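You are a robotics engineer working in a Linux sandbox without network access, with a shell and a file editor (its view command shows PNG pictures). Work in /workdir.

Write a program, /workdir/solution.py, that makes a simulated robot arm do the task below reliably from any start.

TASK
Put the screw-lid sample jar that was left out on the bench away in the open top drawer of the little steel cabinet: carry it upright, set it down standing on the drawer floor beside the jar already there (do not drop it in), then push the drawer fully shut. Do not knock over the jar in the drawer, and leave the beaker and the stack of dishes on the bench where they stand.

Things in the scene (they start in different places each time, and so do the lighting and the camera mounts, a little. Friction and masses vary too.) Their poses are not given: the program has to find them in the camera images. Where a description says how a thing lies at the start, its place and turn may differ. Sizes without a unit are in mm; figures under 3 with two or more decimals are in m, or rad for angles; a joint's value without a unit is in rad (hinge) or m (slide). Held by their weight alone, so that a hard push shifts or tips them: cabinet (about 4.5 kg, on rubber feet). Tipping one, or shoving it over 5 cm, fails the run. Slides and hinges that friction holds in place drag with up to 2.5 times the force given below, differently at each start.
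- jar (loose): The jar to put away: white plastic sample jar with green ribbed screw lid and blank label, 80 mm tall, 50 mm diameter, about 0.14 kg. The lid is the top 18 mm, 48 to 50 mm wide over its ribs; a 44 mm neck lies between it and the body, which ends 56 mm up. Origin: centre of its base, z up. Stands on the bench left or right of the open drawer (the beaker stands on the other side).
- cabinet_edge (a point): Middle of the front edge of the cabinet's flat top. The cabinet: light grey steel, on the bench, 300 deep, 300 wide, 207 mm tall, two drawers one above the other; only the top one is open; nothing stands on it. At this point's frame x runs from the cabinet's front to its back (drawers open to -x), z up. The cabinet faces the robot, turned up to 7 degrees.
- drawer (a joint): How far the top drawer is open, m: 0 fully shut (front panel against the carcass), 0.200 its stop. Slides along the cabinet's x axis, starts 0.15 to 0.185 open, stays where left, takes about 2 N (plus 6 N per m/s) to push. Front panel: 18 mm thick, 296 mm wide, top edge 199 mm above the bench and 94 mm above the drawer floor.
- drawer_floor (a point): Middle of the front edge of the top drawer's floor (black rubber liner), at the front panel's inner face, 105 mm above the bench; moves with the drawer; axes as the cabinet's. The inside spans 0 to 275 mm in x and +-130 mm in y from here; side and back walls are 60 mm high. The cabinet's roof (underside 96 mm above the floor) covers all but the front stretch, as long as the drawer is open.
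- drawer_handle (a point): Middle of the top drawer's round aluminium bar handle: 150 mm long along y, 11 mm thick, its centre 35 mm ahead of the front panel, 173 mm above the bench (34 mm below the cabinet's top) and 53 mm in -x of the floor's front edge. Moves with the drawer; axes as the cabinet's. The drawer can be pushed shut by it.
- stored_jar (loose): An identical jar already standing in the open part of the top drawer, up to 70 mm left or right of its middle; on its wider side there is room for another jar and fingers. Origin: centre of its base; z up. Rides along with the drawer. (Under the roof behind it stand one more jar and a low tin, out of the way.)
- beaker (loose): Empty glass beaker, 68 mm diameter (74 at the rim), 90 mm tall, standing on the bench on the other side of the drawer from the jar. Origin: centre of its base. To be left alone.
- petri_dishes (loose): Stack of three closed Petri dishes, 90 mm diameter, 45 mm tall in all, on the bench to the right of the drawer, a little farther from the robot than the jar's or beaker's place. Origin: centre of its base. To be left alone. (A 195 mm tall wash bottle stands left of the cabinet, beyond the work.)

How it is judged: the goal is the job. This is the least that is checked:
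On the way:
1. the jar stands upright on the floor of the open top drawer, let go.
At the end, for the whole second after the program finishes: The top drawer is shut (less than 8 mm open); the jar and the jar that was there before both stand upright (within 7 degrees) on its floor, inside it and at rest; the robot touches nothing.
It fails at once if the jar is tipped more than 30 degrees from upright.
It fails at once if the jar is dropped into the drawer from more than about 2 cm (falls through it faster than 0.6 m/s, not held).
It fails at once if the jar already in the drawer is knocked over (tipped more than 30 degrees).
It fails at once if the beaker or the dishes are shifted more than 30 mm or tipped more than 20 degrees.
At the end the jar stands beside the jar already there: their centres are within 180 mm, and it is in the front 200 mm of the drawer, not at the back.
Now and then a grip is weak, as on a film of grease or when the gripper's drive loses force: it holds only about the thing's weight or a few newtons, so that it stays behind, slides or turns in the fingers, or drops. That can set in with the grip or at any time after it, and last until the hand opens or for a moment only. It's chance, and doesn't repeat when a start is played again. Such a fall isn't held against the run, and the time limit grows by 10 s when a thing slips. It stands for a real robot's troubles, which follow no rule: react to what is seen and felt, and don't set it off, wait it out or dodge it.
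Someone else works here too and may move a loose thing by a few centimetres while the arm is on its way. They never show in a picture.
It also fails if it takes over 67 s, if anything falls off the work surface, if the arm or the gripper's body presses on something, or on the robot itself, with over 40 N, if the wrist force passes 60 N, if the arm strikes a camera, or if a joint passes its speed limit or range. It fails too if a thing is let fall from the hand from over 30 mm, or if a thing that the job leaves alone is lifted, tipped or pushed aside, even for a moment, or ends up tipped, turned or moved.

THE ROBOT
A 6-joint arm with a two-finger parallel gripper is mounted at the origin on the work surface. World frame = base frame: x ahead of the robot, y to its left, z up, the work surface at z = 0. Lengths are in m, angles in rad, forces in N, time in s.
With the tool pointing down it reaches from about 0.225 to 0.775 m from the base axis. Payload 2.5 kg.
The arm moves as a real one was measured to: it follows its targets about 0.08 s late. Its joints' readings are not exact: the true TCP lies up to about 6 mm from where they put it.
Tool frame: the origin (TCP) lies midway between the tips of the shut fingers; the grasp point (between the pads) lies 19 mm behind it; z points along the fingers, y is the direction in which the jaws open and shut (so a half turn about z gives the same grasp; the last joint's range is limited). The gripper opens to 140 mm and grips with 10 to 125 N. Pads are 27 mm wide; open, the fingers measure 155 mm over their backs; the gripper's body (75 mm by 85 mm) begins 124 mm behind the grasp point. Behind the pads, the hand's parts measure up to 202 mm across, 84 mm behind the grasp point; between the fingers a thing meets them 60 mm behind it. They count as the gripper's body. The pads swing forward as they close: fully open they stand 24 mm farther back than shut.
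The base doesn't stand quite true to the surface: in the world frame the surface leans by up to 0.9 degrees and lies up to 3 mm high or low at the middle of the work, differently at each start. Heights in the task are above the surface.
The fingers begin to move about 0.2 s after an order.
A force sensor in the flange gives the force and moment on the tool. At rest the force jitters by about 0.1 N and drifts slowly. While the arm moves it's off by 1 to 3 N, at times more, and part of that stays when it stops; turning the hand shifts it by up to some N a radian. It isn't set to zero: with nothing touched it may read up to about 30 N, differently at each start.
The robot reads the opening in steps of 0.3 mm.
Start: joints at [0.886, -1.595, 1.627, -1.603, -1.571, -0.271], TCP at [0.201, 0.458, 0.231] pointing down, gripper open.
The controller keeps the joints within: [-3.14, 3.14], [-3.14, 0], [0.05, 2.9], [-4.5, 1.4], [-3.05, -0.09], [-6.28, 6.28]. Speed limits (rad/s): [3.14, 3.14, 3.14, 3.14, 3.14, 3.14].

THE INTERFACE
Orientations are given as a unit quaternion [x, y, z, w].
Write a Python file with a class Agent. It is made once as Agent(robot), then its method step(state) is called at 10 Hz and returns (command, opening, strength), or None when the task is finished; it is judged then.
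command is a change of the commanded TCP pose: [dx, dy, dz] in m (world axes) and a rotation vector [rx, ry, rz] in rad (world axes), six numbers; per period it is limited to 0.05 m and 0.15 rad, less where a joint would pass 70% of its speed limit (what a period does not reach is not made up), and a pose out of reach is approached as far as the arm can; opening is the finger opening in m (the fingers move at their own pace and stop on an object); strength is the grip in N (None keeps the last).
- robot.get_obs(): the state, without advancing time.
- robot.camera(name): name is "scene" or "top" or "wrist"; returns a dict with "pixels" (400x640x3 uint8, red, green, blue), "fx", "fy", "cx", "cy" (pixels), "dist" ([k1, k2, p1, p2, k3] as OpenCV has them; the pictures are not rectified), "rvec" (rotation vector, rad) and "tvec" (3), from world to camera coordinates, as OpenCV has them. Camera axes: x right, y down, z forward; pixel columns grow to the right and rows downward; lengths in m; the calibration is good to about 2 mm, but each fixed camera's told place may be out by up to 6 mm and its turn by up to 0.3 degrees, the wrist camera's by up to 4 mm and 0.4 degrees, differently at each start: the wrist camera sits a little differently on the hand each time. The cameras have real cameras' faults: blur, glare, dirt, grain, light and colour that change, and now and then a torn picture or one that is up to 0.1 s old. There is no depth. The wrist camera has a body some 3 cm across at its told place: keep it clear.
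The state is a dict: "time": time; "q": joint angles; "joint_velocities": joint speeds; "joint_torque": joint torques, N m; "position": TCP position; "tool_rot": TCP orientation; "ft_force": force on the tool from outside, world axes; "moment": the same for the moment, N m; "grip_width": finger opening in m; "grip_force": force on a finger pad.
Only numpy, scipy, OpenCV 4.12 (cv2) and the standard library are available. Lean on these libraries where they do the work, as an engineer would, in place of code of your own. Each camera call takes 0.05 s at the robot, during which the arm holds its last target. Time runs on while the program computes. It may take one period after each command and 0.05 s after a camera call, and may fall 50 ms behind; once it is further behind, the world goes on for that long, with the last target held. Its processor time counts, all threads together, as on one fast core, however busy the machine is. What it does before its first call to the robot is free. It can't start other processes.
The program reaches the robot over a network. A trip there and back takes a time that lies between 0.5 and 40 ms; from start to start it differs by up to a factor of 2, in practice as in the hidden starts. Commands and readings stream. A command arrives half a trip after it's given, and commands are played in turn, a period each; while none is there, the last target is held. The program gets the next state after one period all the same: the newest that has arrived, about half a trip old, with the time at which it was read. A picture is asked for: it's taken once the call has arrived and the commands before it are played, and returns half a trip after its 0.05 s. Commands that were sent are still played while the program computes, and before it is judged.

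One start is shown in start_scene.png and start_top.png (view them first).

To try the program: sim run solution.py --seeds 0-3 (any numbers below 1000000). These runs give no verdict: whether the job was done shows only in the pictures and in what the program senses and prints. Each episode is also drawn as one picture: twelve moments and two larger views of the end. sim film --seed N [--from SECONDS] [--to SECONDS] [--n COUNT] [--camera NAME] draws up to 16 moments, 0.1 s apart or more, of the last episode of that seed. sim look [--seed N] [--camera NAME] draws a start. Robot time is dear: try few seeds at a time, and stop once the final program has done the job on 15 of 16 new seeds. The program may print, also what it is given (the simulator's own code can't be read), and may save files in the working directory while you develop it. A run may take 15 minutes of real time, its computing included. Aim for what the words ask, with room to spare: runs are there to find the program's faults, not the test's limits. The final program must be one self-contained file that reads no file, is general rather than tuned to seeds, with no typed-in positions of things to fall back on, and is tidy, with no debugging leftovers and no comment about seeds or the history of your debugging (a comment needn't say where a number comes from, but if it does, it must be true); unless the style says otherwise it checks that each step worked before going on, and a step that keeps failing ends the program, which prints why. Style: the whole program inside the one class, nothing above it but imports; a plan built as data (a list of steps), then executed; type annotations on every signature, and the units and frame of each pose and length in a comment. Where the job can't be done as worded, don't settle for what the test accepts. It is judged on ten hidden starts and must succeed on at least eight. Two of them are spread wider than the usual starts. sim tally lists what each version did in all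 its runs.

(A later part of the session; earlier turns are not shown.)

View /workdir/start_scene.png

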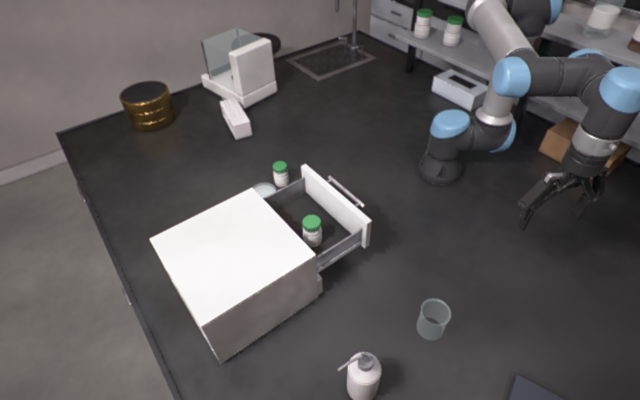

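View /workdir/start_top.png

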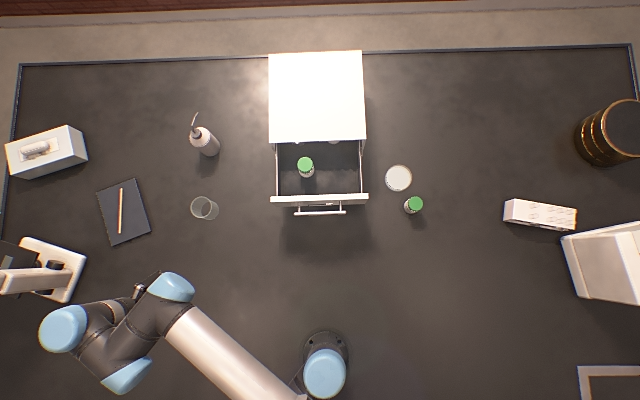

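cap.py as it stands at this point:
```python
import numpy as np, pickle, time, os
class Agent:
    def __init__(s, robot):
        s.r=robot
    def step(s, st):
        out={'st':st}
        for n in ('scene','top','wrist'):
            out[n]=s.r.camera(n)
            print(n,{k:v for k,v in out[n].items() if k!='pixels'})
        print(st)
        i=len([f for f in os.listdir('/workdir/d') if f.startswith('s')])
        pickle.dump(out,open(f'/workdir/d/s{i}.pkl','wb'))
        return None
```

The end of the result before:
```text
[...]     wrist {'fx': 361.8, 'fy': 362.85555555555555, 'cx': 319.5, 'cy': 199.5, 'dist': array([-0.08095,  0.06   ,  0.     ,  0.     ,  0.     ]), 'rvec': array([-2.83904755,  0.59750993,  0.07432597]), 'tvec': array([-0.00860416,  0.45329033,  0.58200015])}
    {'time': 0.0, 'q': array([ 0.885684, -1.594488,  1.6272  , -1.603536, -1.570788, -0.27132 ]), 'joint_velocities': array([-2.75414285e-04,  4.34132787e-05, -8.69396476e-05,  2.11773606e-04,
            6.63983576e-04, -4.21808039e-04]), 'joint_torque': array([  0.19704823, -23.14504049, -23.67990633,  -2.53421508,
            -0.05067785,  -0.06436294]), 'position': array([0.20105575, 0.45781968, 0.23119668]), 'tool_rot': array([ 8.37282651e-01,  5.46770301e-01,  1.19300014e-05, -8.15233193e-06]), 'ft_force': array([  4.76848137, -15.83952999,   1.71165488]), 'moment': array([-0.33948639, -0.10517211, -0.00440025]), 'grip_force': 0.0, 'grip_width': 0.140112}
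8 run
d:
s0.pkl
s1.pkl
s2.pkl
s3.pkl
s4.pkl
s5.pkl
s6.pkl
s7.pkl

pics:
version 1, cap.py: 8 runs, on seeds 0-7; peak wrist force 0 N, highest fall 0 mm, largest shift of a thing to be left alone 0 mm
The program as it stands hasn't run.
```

```bash
cd /workdir; cat > v.py <<'E'
import pickle,cv2,numpy as np
from scipy.spatial.transform import Rotation as R
D=[pickle.load(open(f'd/s{i}.pkl','rb')) for i in range(8)]
t=[cv2.resize(d['top']['pixels'][20:260,160:480],None,fx=1.5,fy=1.5,interpolation=cv2.INTER_CUBIC) for d in D]
cv2.imwrite('a.png',np.vstack([np.hstack(t[:4]),np.hstack(t[4:])])[...,::-1])
t=[cv2.resize(d['scene']['pixels'][120:380,130:450],None,fx=1.5,fy=1.5,interpolation=cv2.INTER_CUBIC) for d in D]
cv2.imwrite('b.png',np.vstack([np.hstack(t[:4]),np.hstack(t[4:])])[...,::-1])
cv2.imwrite('c.png',np.hstack([D[0]['wrist']['pixels'],D[1]['wrist']['pixels']])[...,::-1])
d=D[0]
for n in('scene','top','wrist'):
    Rc=R.from_rotvec(d[n]['rvec']).as_matrix(); C=-Rc.T@d[n]['tvec']; print(n,C,Rc)
Rt=R.from_quat(d['st']['tool_rot']).as_matrix()
print(Rt, Rt.T@(C-d['st']['position']), Rt.T@Rc.T)
E
python3 v.py
```

View /workdir/a.png

View /workdir/b.png

View /workdir/c.png

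```text
scene [0.95731857 0.63232466 0.98511033] [[-0.82922736  0.55875844  0.01307653]
 [ 0.40282627  0.61370714 -0.67903943]
 [-0.38744417 -0.5578105  -0.73398532]]
top [ 0.33126226 -0.03757462  1.2674498 ] [[-0.00730704 -0.99995198 -0.00652972]
 [-0.98566873  0.0083029  -0.16848806]
 [ 0.16853418  0.00520499 -0.98568207]]
wrist [0.24226572 0.52796313 0.45479004] [[ 9.15141013e-01 -4.03133474e-01 -5.73274032e-04]
 [-3.90988155e-01 -8.87914933e-01  2.42353737e-01]
 [-9.82099224e-02 -2.21563701e-01 -9.70187785e-01]]
[[ 4.02062500e-01  9.15612224e-01 -1.76107637e-05]
 [ 9.15612224e-01 -4.02062501e-01 -2.73564454e-05]
 [-3.21285235e-05 -5.12562962e-06 -9.99999999e-01]] [ 0.08081695  0.00953348 -0.22360695] [[-1.17003442e-03 -9.70195229e-01 -2.42321789e-01]
 [ 9.99999154e-01 -9.97478373e-04 -8.34777083e-04]
 [ 5.68185999e-04 -2.42322561e-01  9.70195575e-01]]
```

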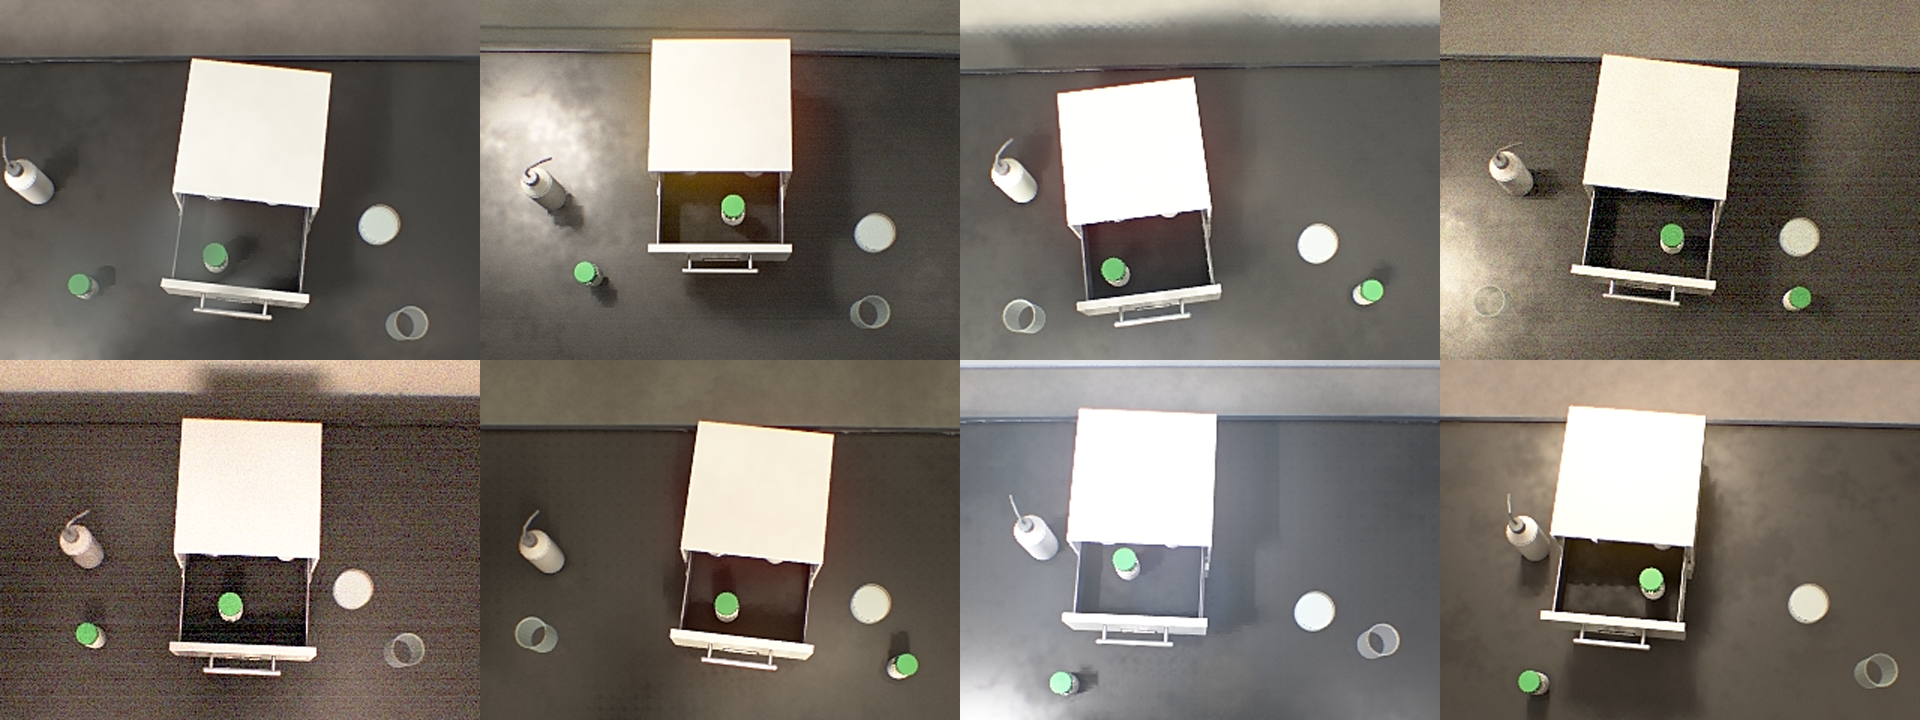

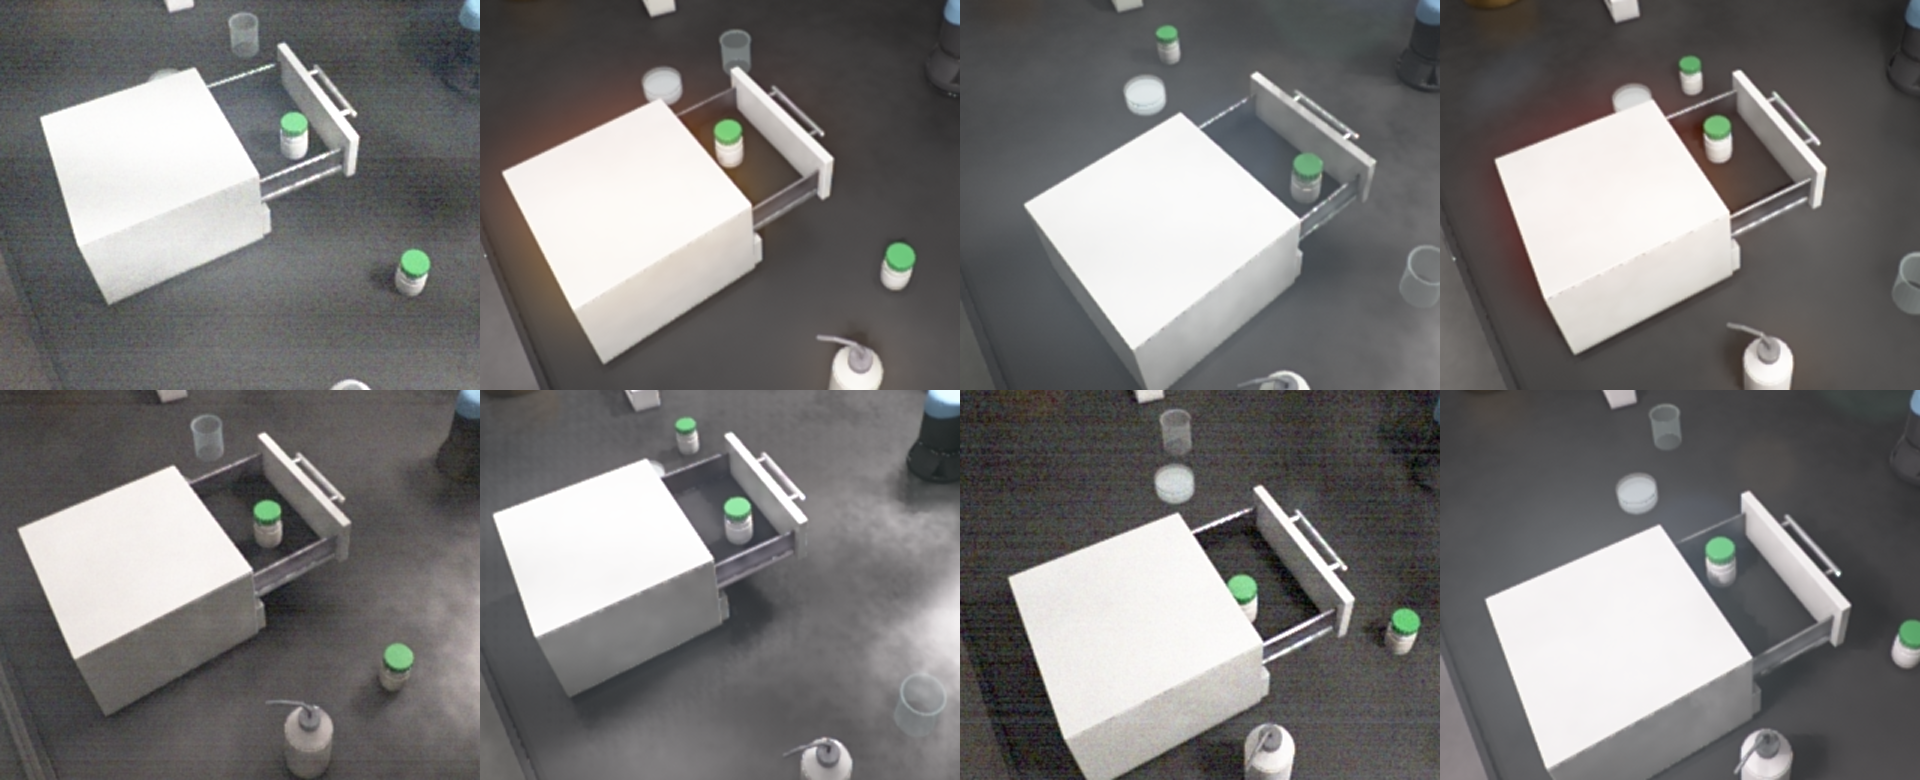

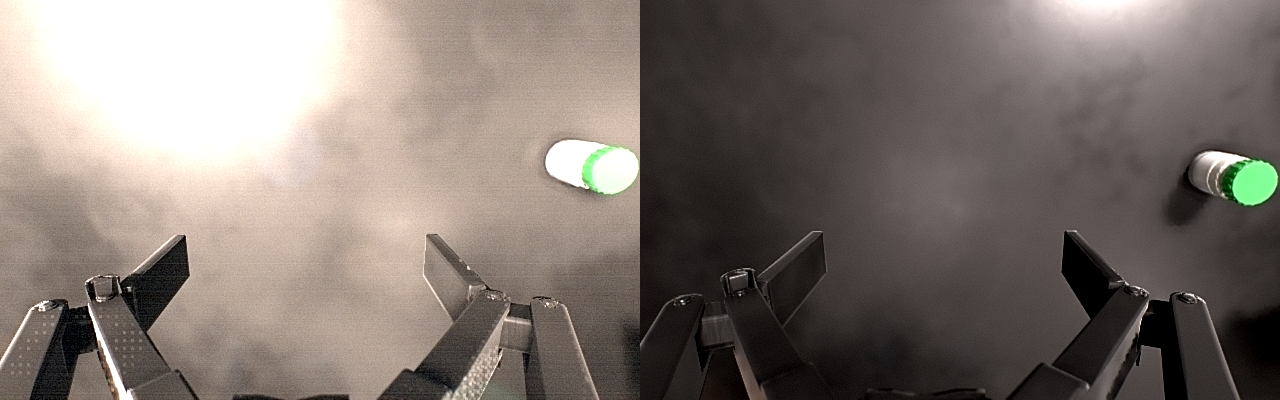

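```bash
cd /workdir; cat > p.py <<'E'
import pickle,cv2,numpy as np,time
from scipy.spatial.transform import Rotation as R
from scipy.optimize import least_squares
def prep(s):
    K=np.array([[s['fx'],0,s['cx']],[0,s['fy'],s['cy']],[0,0,1]])
    im=cv2.undistort(s['pixels'],K,s['dist']).astype(np.float32)
    P=K@np.c_[R.from_rotvec(s['rvec']).as_matrix(),s['tvec']]
    return im,P
def proj(P,X):
    h=X@P[:,:3].T+P[:,3]; return h[...,:2]/h[...,2:]
def onplane(P,uv,z):
    h=np.linalg.solve(np.c_[P[:,:2],P[:,2]*z+P[:,3]],np.r_[uv,1]); return np.r_[h[:2]/h[2],z]
def rz(a): return R.from_euler('z',a).as_matrix()
def plan(g,P,o,yaw,cell,size):
    A=rz(yaw); H=P@np.vstack([np.c_[A[:,1]*cell,A[:,0]*cell,o],[0,0,1]])
    return cv2.warpPerspective(g,H,size,flags=cv2.WARP_INVERSE_MAP|cv2.INTER_LINEAR,borderMode=cv2.BORDER_REPLICATE)
def coarse(im,P):
    g=cv2.GaussianBlur(im.mean(2),(0,0),1); cell=.005;n=60;best=(-1e9,)
    for yaw in np.radians(np.arange(-16,17,2)):
        o=rz(yaw)@[.25,-.55,.207]
        m=plan(g,P,o,yaw,cell,(220,180))
        gx,gy=[np.clip(a,-20,20) for a in np.gradient(m)]
        ex=cv2.blur(gx,(n,1),anchor=(0,0)); ey=cv2.blur(gy,(1,n),anchor=(0,0))
        s=ex[:-n,:-n]-ex[n:,:-n]+ey[:-n,:-n]-ey[:-n,n:]+.2*cv2.blur(m,(n,n),anchor=(0,0))[:-n,:-n]
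        _,v,_,(c,r)=cv2.minMaxLoc(s)
        if v>best[0]: best=(v,o+rz(yaw)@[r*cell,(c+n/2)*cell,0],yaw)
    return best
if __name__=='__main__':
  T=[]
  for i in range(8):
    d=pickle.load(open(f'd/s{i}.pkl','rb')); im,P=prep(d['top']); t=time.time(); v,o,yaw=coarse(im,P); print(v,o,np.degrees(yaw),time.time()-t)
    T.append(plan(im,P,o+rz(yaw)@[-.3,-.2,0],yaw,.001,(400,620)))
    gr=cv2.GaussianBlur(im[...,1]-np.maximum(im[...,0],im[...,2]),(0,0),1)
    n,l,s,c=cv2.connectedComponentsWithStats((gr>20).astype(np.uint8))
    for k in range(1,n):
        print('  ',s[k,4],gr[l==k].max().round(),(rz(yaw).T@(onplane(P,c[k],.075)-o)).round(3),(rz(yaw).T@(onplane(P,c[k],.18)-o)).round(3))
  cv2.imwrite('a.png',np.vstack([np.hstack(T[:4]),np.hstack(T[4:])])[...,::-1])
E
python3 p.py
```

View /workdir/a.png

```text
127.10755920410156 [ 0.66004295 -0.03418052  0.207     ] -6.000000000000001 0.017803668975830078
   209 54.0 [-0.096  0.062 -0.132] [-0.116  0.053 -0.027]
   183 52.0 [-0.192  0.359 -0.132] [-0.204  0.324 -0.027]
128.35768127441406 [0.70509403 0.00961328 0.207     ] 2.0 0.014965295791625977
   198 85.0 [-0.043 -0.026 -0.132] [-0.073 -0.025 -0.027]
   190 80.0 [-0.194  0.315 -0.132] [-0.211  0.286 -0.027]
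129.92312622070312 [0.62577234 0.12107428 0.207     ] 6.000000000000001 0.013609170913696289
   222 80.0 [-0.079  0.083 -0.132] [-0.099  0.067 -0.027]
   201 83.0 [-0.2   -0.495 -0.132] [-0.209 -0.461 -0.027]
127.58889770507812 [0.68332305 0.04381331 0.207     ] -6.000000000000001 0.012875080108642578
   212 81.0 [-0.058 -0.048 -0.132] [-0.084 -0.052 -0.027]
   177 76.0 [-0.167 -0.356 -0.132] [-0.183 -0.334 -0.027]
128.17481994628906 [ 0.67441431 -0.02855411  0.207     ] -2.0 0.013651609420776367
   208 82.0 [-0.077  0.03  -0.132] [-0.097  0.026 -0.027]
   182 83.0 [-0.16   0.351 -0.132] [-0.173  0.319 -0.027]
126.1602783203125 [ 0.67234756 -0.06061149  0.207     ] -6.000000000000001 0.013372421264648438
   185 72.0 [-0.079  0.041 -0.132] [-0.102  0.037 -0.027]
   188 82.0 [-0.171 -0.381 -0.132] [-0.186 -0.348 -0.027]
129.6761932373047 [0.68451677 0.11252463 0.207     ] -4.0 0.013482093811035156
   192 49.0 [ 0.006  0.045 -0.132] [-0.026  0.027 -0.027]
   167 44.0 [-0.285  0.164 -0.132] [-0.291  0.136 -0.027]
130.3441162109375 [0.69588754 0.13177834 0.207     ] -4.0 0.01358342170715332
   204 75.0 [-0.045 -0.058 -0.132] [-0.075 -0.071 -0.027]
   194 84.0 [-0.305  0.188 -0.132] [-0.312  0.154 -0.027]
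[ WARN:0@0.490] global loadsave.cpp:1063 imwrite_ Unsupported depth image for selected encoder is fallbacked to CV_8U.
```

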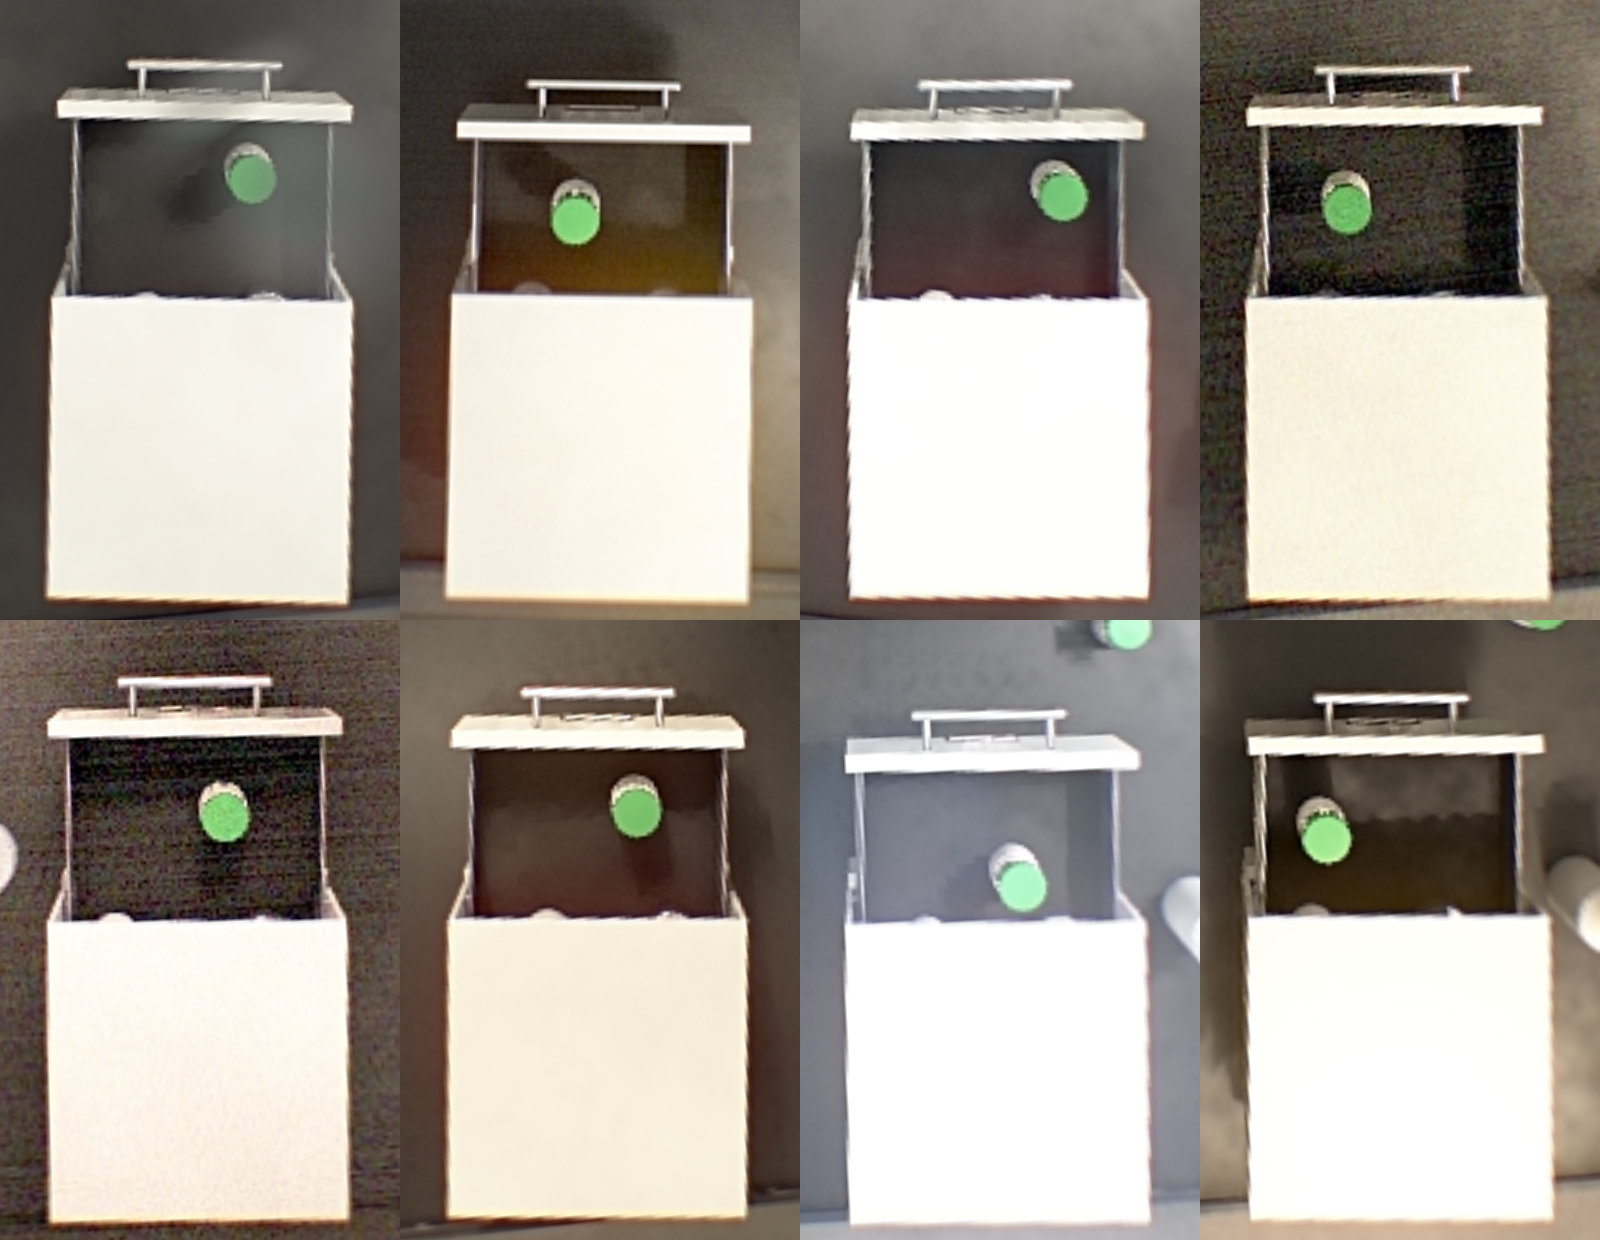

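```bash
cd /workdir; cat > solution.py <<'E'
from types import SimpleNamespace
from typing import Any, Callable, Generator, Optional

import cv2
import numpy as np
from scipy.optimize import least_squares
from scipy.spatial.transform import Rotation


class Agent:
    """Puts the loose jar into the open drawer and pushes the drawer shut.

    Lengths are in m, angles in rad, forces in N, times in s. Frames:
      world    the robot's base frame, z up, bench at z = 0
      cabinet  origin at the middle of the top's front edge, x to the back, z up
      tool     origin at the TCP, z along the fingers, y along the jaws' travel
    The hand points down; its yaw is the world heading of tool x, the camera's side.
    A jar's position is that of the middle of its lid's top.
    """

    Command = tuple[np.ndarray, float, float]
    Motion = Generator[Command, None, Any]

    class Failed(Exception):
        """A step did not work; the message says why."""

    PERIOD = 0.1  # s
    TRIES = 4  # failures of one step that end the program

    # Sizes of things, m.
    JAR_HEIGHT = 0.080
    JAR_RADIUS = 0.025
    LID_HEIGHT = 0.018
    CABINET_HEIGHT = 0.207
    CABINET_SIDE = 0.300
    PANEL_THICKNESS = 0.018
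    DRAWER_HALF_WIDTH = 0.130
    HANDLE_AHEAD = 0.053  # from the panel's inner face to the bar's axis
    HANDLE_RADIUS = 0.0055
    PAD_HALF_WIDTH = 0.0135
    # Heights, m, cabinet frame.
    PANEL_Z = -0.008
    HANDLE_Z = -0.034
    FLOOR_Z = -0.102
    # The hand's way of working.
    TRAVEL_Z = 0.280  # m, world: TCP height at which a held jar clears everything
    GRASP_DEPTH = 0.042  # m, TCP below the lid's top: the pads span lid and body
    WIDE = 0.140  # m, finger opening that clears the wrist camera's view
    PICK_OPENING = 0.095  # m
    RELEASE_OPENING = 0.064  # m
    GRIP = 40.0  # N
    BUMP = 25.0  # N, change of wrist force that stops a free move

    def __init__(self, robot: Any) -> None:
        self.robot = robot
        self.state: dict = {}
        self.opening = self.WIDE  # m, ordered finger opening
        self.origin = np.zeros(3)  # m, world: the cabinet frame's origin
        self.heading = 0.0  # rad, world: the cabinet frame's yaw
        self.drawer = 0.0  # m, how far the drawer is open
        self.jar = np.zeros(3)  # m, world: the jar to put away
        self.stored = np.zeros(3)  # m, world: the jar already in the drawer
        self.held = np.zeros(3)  # m, tool: the jar in the fingers
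        # Each step: its name, its action, and the step to go on from if it fails.
        self.plan: list[tuple[str, Callable[[], Agent.Motion], str]] = [
            ("survey", self.survey, "survey"),
            ("measure drawer", self.measure_drawer, "measure drawer"),
            ("reach jar", self.reach_jar, "survey"),
            ("grasp", self.grasp, "reach jar"),
            ("lift", self.lift, "reach jar"),
            ("carry", self.carry, "survey"),
            ("set down", self.set_down, "survey"),
            ("shut drawer", self.shut_drawer, "shut drawer"),
        ]
        self.run = self.execute()

    def step(self, state: dict) -> Optional[Command]:
        self.state = state
        return next(self.run, None)

    def execute(self) -> Motion:
        names = [name for name, _, _ in self.plan]
        failures = dict.fromkeys(names, 0)
        index = 0
        while index < len(self.plan):
            name, action, resume = self.plan[index]
            try:
                yield from action()
                index += 1
            except self.Failed as why:
                failures[name] += 1
                print(f"{self.state['time']:.1f} s: '{name}' failed: {why}")
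                if failures[name] >= self.TRIES:
                    print(f"Giving up: '{name}' keeps failing.")
                    return
                index = names.index(resume)
        print(f"{self.state['time']:.1f} s: the jar is put away and the drawer is shut.")

    # ------------------------------------------------------------------ steps

    def survey(self) -> Motion:
        yield from self.wait(1)
        view = self.look("top", 3)
        self.find_cabinet(view)
        self.fit_cabinet(view, 0.012, 0.001)
        self.drawer = self.read_drawer(view)
        inside, outside = [], []
        for lid in self.find_lids(view):
            p = self.fit_lid(view, lid, self.origin[2] + self.FLOOR_Z + self.JAR_HEIGHT, 0.0005)
            x, y, _ = self.to_cabinet(p)
            if -self.drawer < x < 0.02 and abs(y) < self.DRAWER_HALF_WIDTH:
                inside.append(p)
            else:
                outside.append(self.fit_lid(view, lid, self.JAR_HEIGHT, 0.0005))
        self.stored = inside[0]
        self.jar = min(outside, key=lambda p: np.linalg.norm(p - self.stored))
        self.note("survey", self.origin, self.heading, self.drawer, self.stored, self.jar)

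    def measure_drawer(self) -> Motion:
        yield from self.move(self.to_world([-0.10, 0.0, 0.11]), self.heading)
        view = self.look("wrist")
        self.fit_cabinet(view, 0.025, 0.01)
        self.drawer = self.read_drawer(view)
        self.stored = self.see_jar(view, self.stored, 0.06)
        self.note("measure", self.origin, self.heading, self.drawer, self.stored, self.to_cabinet(self.stored))

    def reach_jar(self) -> Motion:
        self.opening = self.PICK_OPENING
        yaw = self.heading
        yield from self.move(np.r_[self.jar[:2], self.TRAVEL_Z], yaw)
        for height in (0.035, 0.035):
            self.jar = self.see_jar(self.look("wrist"), self.jar, 0.08)
            self.note("jar", self.jar)
            yield from self.move(self.jar + [0, 0, height], yaw)

    def grasp(self) -> Motion:
        yield from self.move(self.jar - [0, 0, self.GRASP_DEPTH], self.yaw(), 0.15)
        self.note("jar", self.see_jar(self.look("wrist"), self.jar, 0.08))
        yield from self.set_fingers(0.0)
        self.held = self.to_tool(self.see_jar(self.look("wrist"), self.jar, 0.03))
        self.note("held", self.held, self.state["grip_width"])

    def lift(self) -> Motion:
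        yield from self.move(self.tcp() + [0, 0, 0.015], self.yaw())
        self.note("held", self.to_tool(self.see_jar(self.look("wrist"), self.from_tool(self.held), 0.05)))
        yield from self.move(np.r_[self.tcp()[:2], self.TRAVEL_Z], self.yaw())
        self.note("held", self.to_tool(self.see_jar(self.look("wrist"), self.from_tool(self.held), 0.05)))

    def carry(self) -> Motion:
        yield from self.move(np.r_[self.free_spot()[:2], self.TRAVEL_Z], self.heading)
        view = self.look("wrist")
        self.held = self.to_tool(self.see_jar(view, self.from_tool(self.held), 0.05))
        self.stored = self.see_jar(view, self.stored, 0.06)
        self.note("held", self.held, self.to_cabinet(self.stored))

    def set_down(self) -> Motion:
        spot = self.free_spot()
        goal = spot - (self.from_tool(self.held) - self.tcp())
        yield from self.move(goal + [0, 0, 0.012], self.heading, 0.15)
        self.look("wrist")
        hit = yield from self.probe(np.array([0, 0, -1.0]), 0.03, 0.01, 4.0)
        self.note("down", hit, self.tcp() - goal)
        yield from self.set_fingers(self.RELEASE_OPENING)
        self.look("wrist")
        yield from self.move(np.r_[self.tcp()[:2], self.TRAVEL_Z], self.heading)
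        self.note("placed", self.to_cabinet(self.see_jar(self.look("wrist"), spot, 0.03)), self.to_cabinet(spot))

    def shut_drawer(self) -> Motion:
        self.opening = 0.0
        shut = -self.HANDLE_AHEAD - self.HANDLE_RADIUS - self.PAD_HALF_WIDTH
        z = self.HANDLE_Z - 0.02
        yield from self.move(self.to_world([shut - self.drawer - 0.02, 0, 0.06]), self.heading)
        yield from self.move(self.to_world([shut - self.drawer - 0.02, 0, z]), self.heading)
        yield from self.move(self.to_world([shut - 0.015, 0, z]), self.heading, 0.08)
        hit = yield from self.probe(self.turn(self.heading)[:, 0], 0.03, 0.01, 10.0)
        self.note("push", hit, self.to_cabinet(self.tcp())[0] - shut)
        yield from self.move(self.to_world([shut - 0.02, 0, z]), self.heading)
        yield from self.move(self.to_world([shut - 0.005, 0, 0.05]), self.heading)
        self.note("drawer", self.read_drawer(self.look("wrist")))

    def note(self, *a: Any) -> None:
        print(f"{self.state['time']:.1f}", *[np.round(x, 4) if isinstance(x, (np.ndarray, float)) else x for x in a])

    def free_spot(self) -> np.ndarray:
        """Where the jar is to stand (m, world): on the stored jar's wider side."""
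        stored_y = self.to_cabinet(self.stored)[1]
        side = -1.0 if stored_y > 0 else 1.0
        midway = (stored_y + side * (self.JAR_RADIUS + self.DRAWER_HALF_WIDTH)) / 2
        return self.to_world([-self.drawer / 2, midway, self.FLOOR_Z + self.JAR_HEIGHT])

    # ----------------------------------------------------------------- motion

    def command(self, shift: Any = (0, 0, 0), turn: Any = (0, 0, 0)) -> Command:
        """One period's order: a shift (m, world) and a rotation vector (rad, world)."""
        return np.r_[shift, turn].astype(float), self.opening, self.GRIP

    def wait(self, periods: int) -> Motion:
        for _ in range(periods):
            yield self.command()

    def settle(self) -> Motion:
        yield from self.wait(2)
        for _ in range(8):
            if np.abs(self.state["joint_velocities"]).max() < 0.01:
                return
            yield self.command()

    def move(self, goal: np.ndarray, yaw: float, speed: float = 0.35) -> Motion:
        """Straight to a TCP position (m, world) and yaw (rad) at up to speed (m/s)."""
        shift = goal - self.tcp()
        aim = Rotation.from_euler("xz", [np.pi, yaw])
        turn = (aim * Rotation.from_quat(self.state["tool_rot"]).inv()).as_rotvec()
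        length = np.linalg.norm(shift)
        duration = max(1.57 * length / speed, 2.0 * np.sqrt(length), 1.4 * np.linalg.norm(turn), 0.2)
        phase = np.linspace(0, np.pi, int(np.ceil(duration / self.PERIOD)) + 1)
        rest = self.force()
        for share in np.diff(-np.cos(phase)) / 2:
            yield self.command(shift * share, turn * share)
            if np.linalg.norm(self.force() - rest) > self.BUMP:
                yield self.command(-shift * share)
                yield from self.settle()
                raise self.Failed("the hand met something on its way")
        yield from self.settle()

    def probe(self, way: np.ndarray, reach: float, speed: float, limit: float) -> Motion:
        """Creep along a unit vector (world) for up to reach (m); True if limit (N) resisted."""
        rest = self.force()
        for _ in range(int(reach / (speed * self.PERIOD))):
            yield self.command(way * speed * self.PERIOD)
            if (rest - self.force()) @ way > limit:
                yield self.command(-way * speed * self.PERIOD)
                yield from self.settle()
                return True
        yield from self.settle()
        return False

    def set_fingers(self, opening: float) -> Motion:
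        """Order a finger opening (m) and wait until the fingers have stopped."""
        self.opening = opening
        yield from self.wait(4)
        for _ in range(20):
            before = self.state["grip_width"]
            yield self.command()
            if abs(self.state["grip_width"] - before) < 0.0005:
                return

    # ----------------------------------------------------------------- frames

    def tcp(self) -> np.ndarray:
        """The TCP, m, world."""
        return np.array(self.state["position"])

    def force(self) -> np.ndarray:
        """The wrist force with its unknown offset, N, world."""
        return np.array(self.state["ft_force"])

    def tool_axes(self) -> np.ndarray:
        return Rotation.from_quat(self.state["tool_rot"]).as_matrix()

    def yaw(self) -> float:
        axes = self.tool_axes()
        return float(np.arctan2(axes[1, 0], axes[0, 0]))

    def to_tool(self, point: np.ndarray) -> np.ndarray:
        """A point (m) from the world frame to the tool frame."""
        return (point - self.tcp()) @ self.tool_axes()

    def from_tool(self, point: np.ndarray) -> np.ndarray:
        """A point (m) from the tool frame to the world frame."""
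        return self.tcp() + self.tool_axes() @ point

    @staticmethod
    def turn(yaw: float) -> np.ndarray:
        return Rotation.from_euler("z", yaw).as_matrix()

    def to_world(self, points: Any) -> np.ndarray:
        """Points (m) from the cabinet frame to the world frame."""
        return np.asarray(points) @ self.turn(self.heading).T + self.origin

    def to_cabinet(self, points: np.ndarray) -> np.ndarray:
        """Points (m) from the world frame to the cabinet frame."""
        return (points - self.origin) @ self.turn(self.heading)

    # ----------------------------------------------------------------- vision

    def look(self, camera: str, frames: int = 1) -> SimpleNamespace:
        """An undistorted picture with its projection matrix and eye point (m, world)."""
        shots = [self.robot.camera(camera) for _ in range(frames)]
        shot = shots[-1]
        lens = np.array([[shot["fx"], 0, shot["cx"]], [0, shot["fy"], shot["cy"]], [0, 0, 1]])
        pixels = np.mean([s["pixels"] for s in shots], axis=0, dtype=np.float32)
        pixels = cv2.undistort(pixels, lens, np.asarray(shot["dist"]))
        red, green, blue = cv2.split(cv2.GaussianBlur(pixels, (0, 0), 0.8))
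        axes = Rotation.from_rotvec(shot["rvec"]).as_matrix()
        return SimpleNamespace(
            grey=(red + green + blue) / 3,
            green=green - np.maximum(red, blue),
            matrix=lens @ np.c_[axes, shot["tvec"]],
            eye=-axes.T @ shot["tvec"],
        )

    @staticmethod
    def project(view: SimpleNamespace, points: np.ndarray) -> np.ndarray:
        """Pixels of points (m, world)."""
        rays = points @ view.matrix[:, :3].T + view.matrix[:, 3]
        return rays[..., :2] / rays[..., 2:]

    @staticmethod
    def back_project(view: SimpleNamespace, pixel: np.ndarray, z: float) -> np.ndarray:
        """The point (m, world) that a pixel shows at height z (m, world)."""
        ray = np.linalg.solve(view.matrix[:, :3], np.r_[pixel, 1.0])
        return view.eye + ray * (z - view.eye[2]) / ray[2]

    def brightness(self, view: SimpleNamespace, points: np.ndarray) -> np.ndarray:
        """Grey levels at a 2-D array of points (m, world); NaN outside the picture."""
        pixels = self.project(view, points).astype(np.float32)
        return cv2.remap(view.grey, pixels, None, cv2.INTER_LINEAR, borderValue=np.nan)

    def find_cabinet(self, view: SimpleNamespace) -> None:
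        """Search the bench ahead of the robot for the cabinet's bright square top."""
        cell = 0.005  # m
        n = round(self.CABINET_SIDE / cell)
        x, y = np.mgrid[0.25:1.2:cell, -0.6:0.6:cell]  # m, world turned by the tried yaw
        grid = np.dstack([x, y, np.full_like(x, self.CABINET_HEIGHT)])
        best = -np.inf
        for yaw in np.radians(np.arange(-16, 17, 2)):
            points = grid @ self.turn(yaw).T
            plan = np.nan_to_num(self.brightness(view, points))
            along_x, along_y = np.clip(np.gradient(plan), -20, 20)
            ends = cv2.blur(along_x, (n, 1), anchor=(0, 0))
            sides = cv2.blur(along_y, (1, n), anchor=(0, 0))
            score = (ends[:-n, :-n] - ends[n:, :-n] + sides[:-n, :-n] - sides[:-n, n:]
                     + 0.2 * cv2.blur(plan, (n, n), anchor=(0, 0))[:-n, :-n])
            _, peak, _, (column, row) = cv2.minMaxLoc(score)
            if peak > best:
                best, self.origin, self.heading = peak, points[row, column + n // 2], yaw

    def fit_cabinet(self, view: SimpleNamespace, search: float, z_doubt: float) -> None:
        """Refine the cabinet's pose on its top's outline, sought within search (m).

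        z_doubt (m) is how far the top's height may be from its nominal one.
        """
        half = self.CABINET_SIDE / 2
        across, along = np.linspace(-0.13, 0.13, 27), np.linspace(0.01, 0.28, 40)
        # Rows: a point on the outline (m) and its outward normal, cabinet frame.
        outline = np.array(
            [[0, y, 0, -1, 0, 0] for y in across] + [[2 * half, y, 0, 1, 0, 0] for y in across]
            + [[x, side * half, 0, 0, side, 0] for x in along for side in (-1, 1)])
        points, normals = outline[:, :3], outline[:, 3:]
        offsets = np.arange(-search, search, 0.0005)
        scans = self.to_world(points[:, None] + normals[:, None] * offsets[:, None])
        grey = self.brightness(view, scans)
        fall = grey[:, :-6] - grey[:, 6:]
        good = np.isfinite(fall).all(axis=1) & (fall.max(axis=1) > 15)
        if min((good & (normals @ n > 0.5)).sum() for n in ([-1, 0, 0], [0, 1, 0], [0, -1, 0])) < 3:
            raise self.Failed("the cabinet's outline is not seen")
        points, normals = points[good], normals[good]
        rays = scans[good, fall[good].argmax(axis=1) + 3] - view.eye

        def misfit(pose: np.ndarray) -> np.ndarray:
            seen = view.eye + rays * (pose[2] - view.eye[2]) / rays[:, 2:]
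            gaps = (((seen - pose[:3]) @ self.turn(pose[3]) - points) * normals).sum(axis=1)
            return np.r_[gaps, 0.001 * (pose[2] - self.CABINET_HEIGHT) / z_doubt]

        fit = least_squares(misfit, np.r_[self.origin, self.heading], loss="soft_l1", f_scale=0.001)
        self.note("cabfit", good.sum(), float(np.median(np.abs(fit.fun))))
        if np.median(np.abs(fit.fun)) > 0.003:
            raise self.Failed("the outline seen does not fit the cabinet")
        self.origin, self.heading = fit.x[:3], float(fit.x[3])

    def read_drawer(self, view: SimpleNamespace) -> float:
        """How far the drawer is open (m), from its panel's top edge and its handle."""
        openings = np.arange(-0.008, 0.21, 0.0005)

        def strip(ahead: float, z: float, half_width: float) -> np.ndarray:
            x, y = np.meshgrid(-openings - ahead, np.linspace(-half_width, half_width, 21), indexing="ij")
            return self.brightness(view, self.to_world(np.dstack([x, y, np.full_like(x, z)])))

        def contrast(bright: np.ndarray, dark: np.ndarray) -> np.ndarray:
            return np.median(np.nan_to_num(bright - dark), axis=1)

        # Of the panel's two top edges, the one farther from the camera is the clear one.
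        outer, step = self.PANEL_THICKNESS, 0.002
        inner_edge = contrast(strip(step, self.PANEL_Z, 0.1), strip(-step, self.PANEL_Z, 0.1))
        outer_edge = contrast(strip(outer - step, self.PANEL_Z, 0.1), strip(outer + step, self.PANEL_Z, 0.1))
        edge = np.where(self.to_cabinet(view.eye)[0] < -openings - outer / 2, inner_edge, outer_edge)
        bar, before, behind = (strip(self.HANDLE_AHEAD + d, self.HANDLE_Z, 0.06) for d in (0, 0.01, -0.01))
        handle = contrast(bar, (before + behind) / 2)
        score = edge.clip(0) * np.sqrt(handle.clip(0))
        best = score.argmax()
        self.note("drawerfit", float(edge[best]), float(handle[best]))
        if edge[best] < 10 or handle[best] < 10:
            raise self.Failed("the drawer's front is not seen")
        return float(openings[best])

    @staticmethod
    def find_lids(view: SimpleNamespace) -> list[np.ndarray]:
        """The convex outlines (pixels) of the green patches in a picture."""
        mask = (view.green > 18).astype(np.uint8)
        mask = cv2.morphologyEx(mask, cv2.MORPH_OPEN, np.ones((3, 3), np.uint8))
        contours, _ = cv2.findContours(mask, cv2.RETR_EXTERNAL, cv2.CHAIN_APPROX_SIMPLE)
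        hulls = [cv2.convexHull(c) for c in contours]
        return [h[:, 0].astype(float) for h in hulls if cv2.contourArea(h) > 60]

    def fit_lid(self, view: SimpleNamespace, hull: np.ndarray, z: float, z_doubt: float) -> np.ndarray:
        """The upright jar (m, world) whose lid has this outline, at height z +- z_doubt (m)."""
        angles = np.linspace(0, 2 * np.pi, 36, endpoint=False)
        ways = np.c_[np.cos(angles), np.sin(angles)]
        rim = np.c_[ways * self.JAR_RADIUS, np.zeros(len(ways))]
        lid = np.r_[rim, rim - [0, 0, self.LID_HEIGHT]]
        extent = (hull @ ways.T).max(axis=0)

        def misfit(top: np.ndarray) -> np.ndarray:
            expected = (self.project(view, lid + top) @ ways.T).max(axis=0)
            return np.r_[expected - extent, (top[2] - z) / z_doubt]

        start = self.back_project(view, hull.mean(axis=0), z)
        fit = least_squares(misfit, start, loss="soft_l1", x_scale=0.001)
        self.lid_misfit = float(np.abs(fit.fun[:-1]).mean())
        return fit.x

    def see_jar(self, view: SimpleNamespace, expected: np.ndarray, within: float) -> np.ndarray:
        """The jar (m, world) seen within this distance (m) of where it is expected."""
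        found = []
        for hull in self.find_lids(view):
            p = self.fit_lid(view, hull, expected[2], 0.004)
            found.append((np.linalg.norm(p - expected), self.lid_misfit, p))
        if not found or min(f[0] for f in found) > within:
            raise self.Failed("no lid is seen where the jar should be")
        best = min(found, key=lambda f: f[0])
        self.note("  lidfit", best[1])
        return best[2]
E
cat > wrap.txt <<'E'

import pickle as _p, os as _o
_Base=Agent
class _Rob:
    def __init__(s,r,log): s.r=r; s.log=log
    def camera(s,n):
        c=s.r.camera(n); s.log.append(('cam',n,c)); return c
    def get_obs(s): return s.r.get_obs()
class Agent(_Base):
    def __init__(s,robot):
        s._log=[]; super().__init__(_Rob(robot,s._log))
    def step(s,st):
        s._log.append(('st',st))
        try: c=super().step(st)
        except Exception:
            import traceback; print(traceback.format_exc()); c=None
        s._log.append(('cmd',c))
        if c is None or (st['time']>64 and not hasattr(s,'_sv')):
            s._sv=1
            i=len([f for f in _o.listdir('/workdir/d') if f.startswith('r')])
            _p.dump(s._log,open(f'/workdir/d/r{i}.pkl','wb')); print('log',i)
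        return c
E
cat > go.sh <<'E'
cd /workdir; cat solution.py wrap.txt > dev.py; sim run dev.py --seeds $1
E
cat > sheet.py <<'E'
import pickle,sys,cv2,numpy as np
T=[]
for i in sys.argv[1:]:
  for e in pickle.load(open(f'd/r{i}.pkl','rb')):
    if e[0]=='st': t=e[1]['time']
    if e[0]=='cam' and e[1]=='wrist':
        im=e[2]['pixels'][...,::-1].copy(); cv2.putText(im,f'{i} {t:.1f}',(5,25),0,.8,(0,0,255),2); T.append(cv2.resize(im,(480,300),interpolation=cv2.INTER_AREA))
while len(T)%4: T.append(T[0]*0)
cv2.imwrite('a.png',np.vstack([np.hstack(T[k:k+4]) for k in range(0,len(T),4)]))
E
sh go.sh 0; python3 sheet.py 0; ls pics
```

View /workdir/a.png

```text
seed 0: ran (6.14 s)
  peaks (forces smoothed over 0.04 s; joint_speed as a share of its limit): {'wrist_N': 0.61, 'joint_speed': 0.24}
  printed:
    0.1 cabfit 134 0.0008
    0.1 drawerfit 83.9544 120.4859
    0.1 survey [ 0.6569 -0.0319  0.2125] -0.122 0.177 [0.5502 0.0306 0.1905] [0.5074 0.3446 0.08  ]
    3.3 cabfit 45 0.0002
    3.3 drawerfit 99.4267 96.1595
    3.3 s: 'measure drawer' failed: no lid is seen where the jar should be
    3.8 cabfit 45 0.0001
    3.8 drawerfit 101.5813 95.7954
    3.8 s: 'measure drawer' failed: no lid is seen where the jar should be
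    4.3 cabfit 45 0.0
    4.3 drawerfit 98.9007 90.5905
    4.3 s: 'measure drawer' failed: no lid is seen where the jar should be
    4.8 cabfit 45 0.0002
    4.8 drawerfit 118.4917 112.1398
    4.8 s: 'measure drawer' failed: no lid is seen where the jar should be
    Giving up: 'measure drawer' keeps failing.
    log 0
seed 0 drawn, picture: /workdir/pics/film_9_0.png
1 run
film_9_0.png
```

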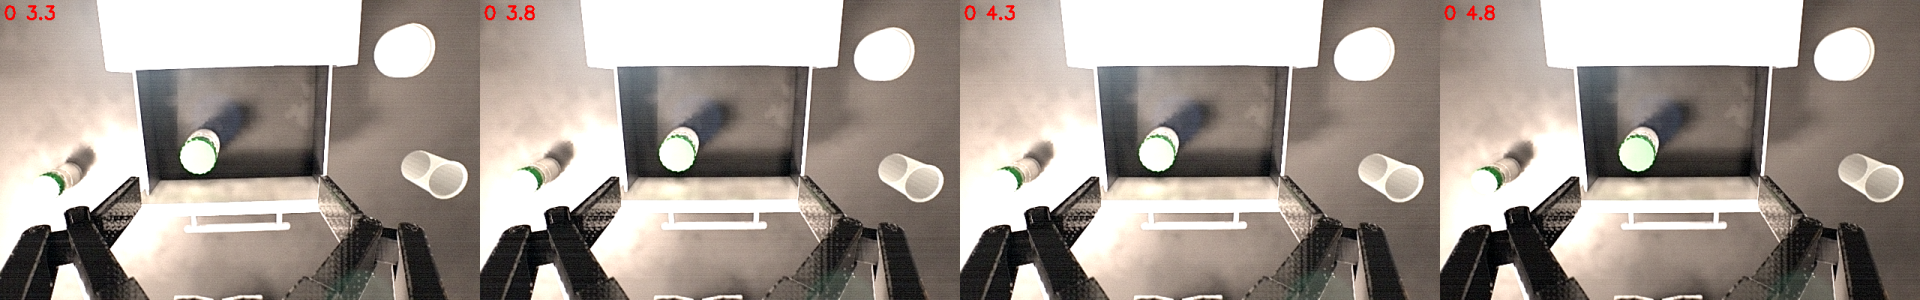

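```bash
cd /workdir; cat > z.py <<'E'
import pickle,cv2,numpy as np
L=[e[2]['pixels'] for e in pickle.load(open('d/r0.pkl','rb')) if e[0]=='cam' and e[1]=='wrist']
T=[]
for im in (L[0],L[3]):
    print(im[205:212,262:268].mean((0,1)), im.mean())
    c=im[160:280,20:320]; f=cv2.GaussianBlur(c.astype(np.float32),(0,0),.8)
    g=np.clip((f[...,1]-np.maximum(f[...,0],f[...,2]))*4+100,0,255).astype(np.uint8)
    T.append(cv2.resize(np.hstack([c[...,::-1],np.dstack([g]*3)]),None,fx=3,fy=3,interpolation=cv2.INTER_NEAREST))
cv2.imwrite('a.png',np.vstack(T))
E
python3 z.py
```

View /workdir/a.png

View /workdir/pics/film_9_0.png

```text
[255.         255.         247.28571429] 158.62097916666667
[238.38095238 255.         224.19047619] 147.53874348958334
```

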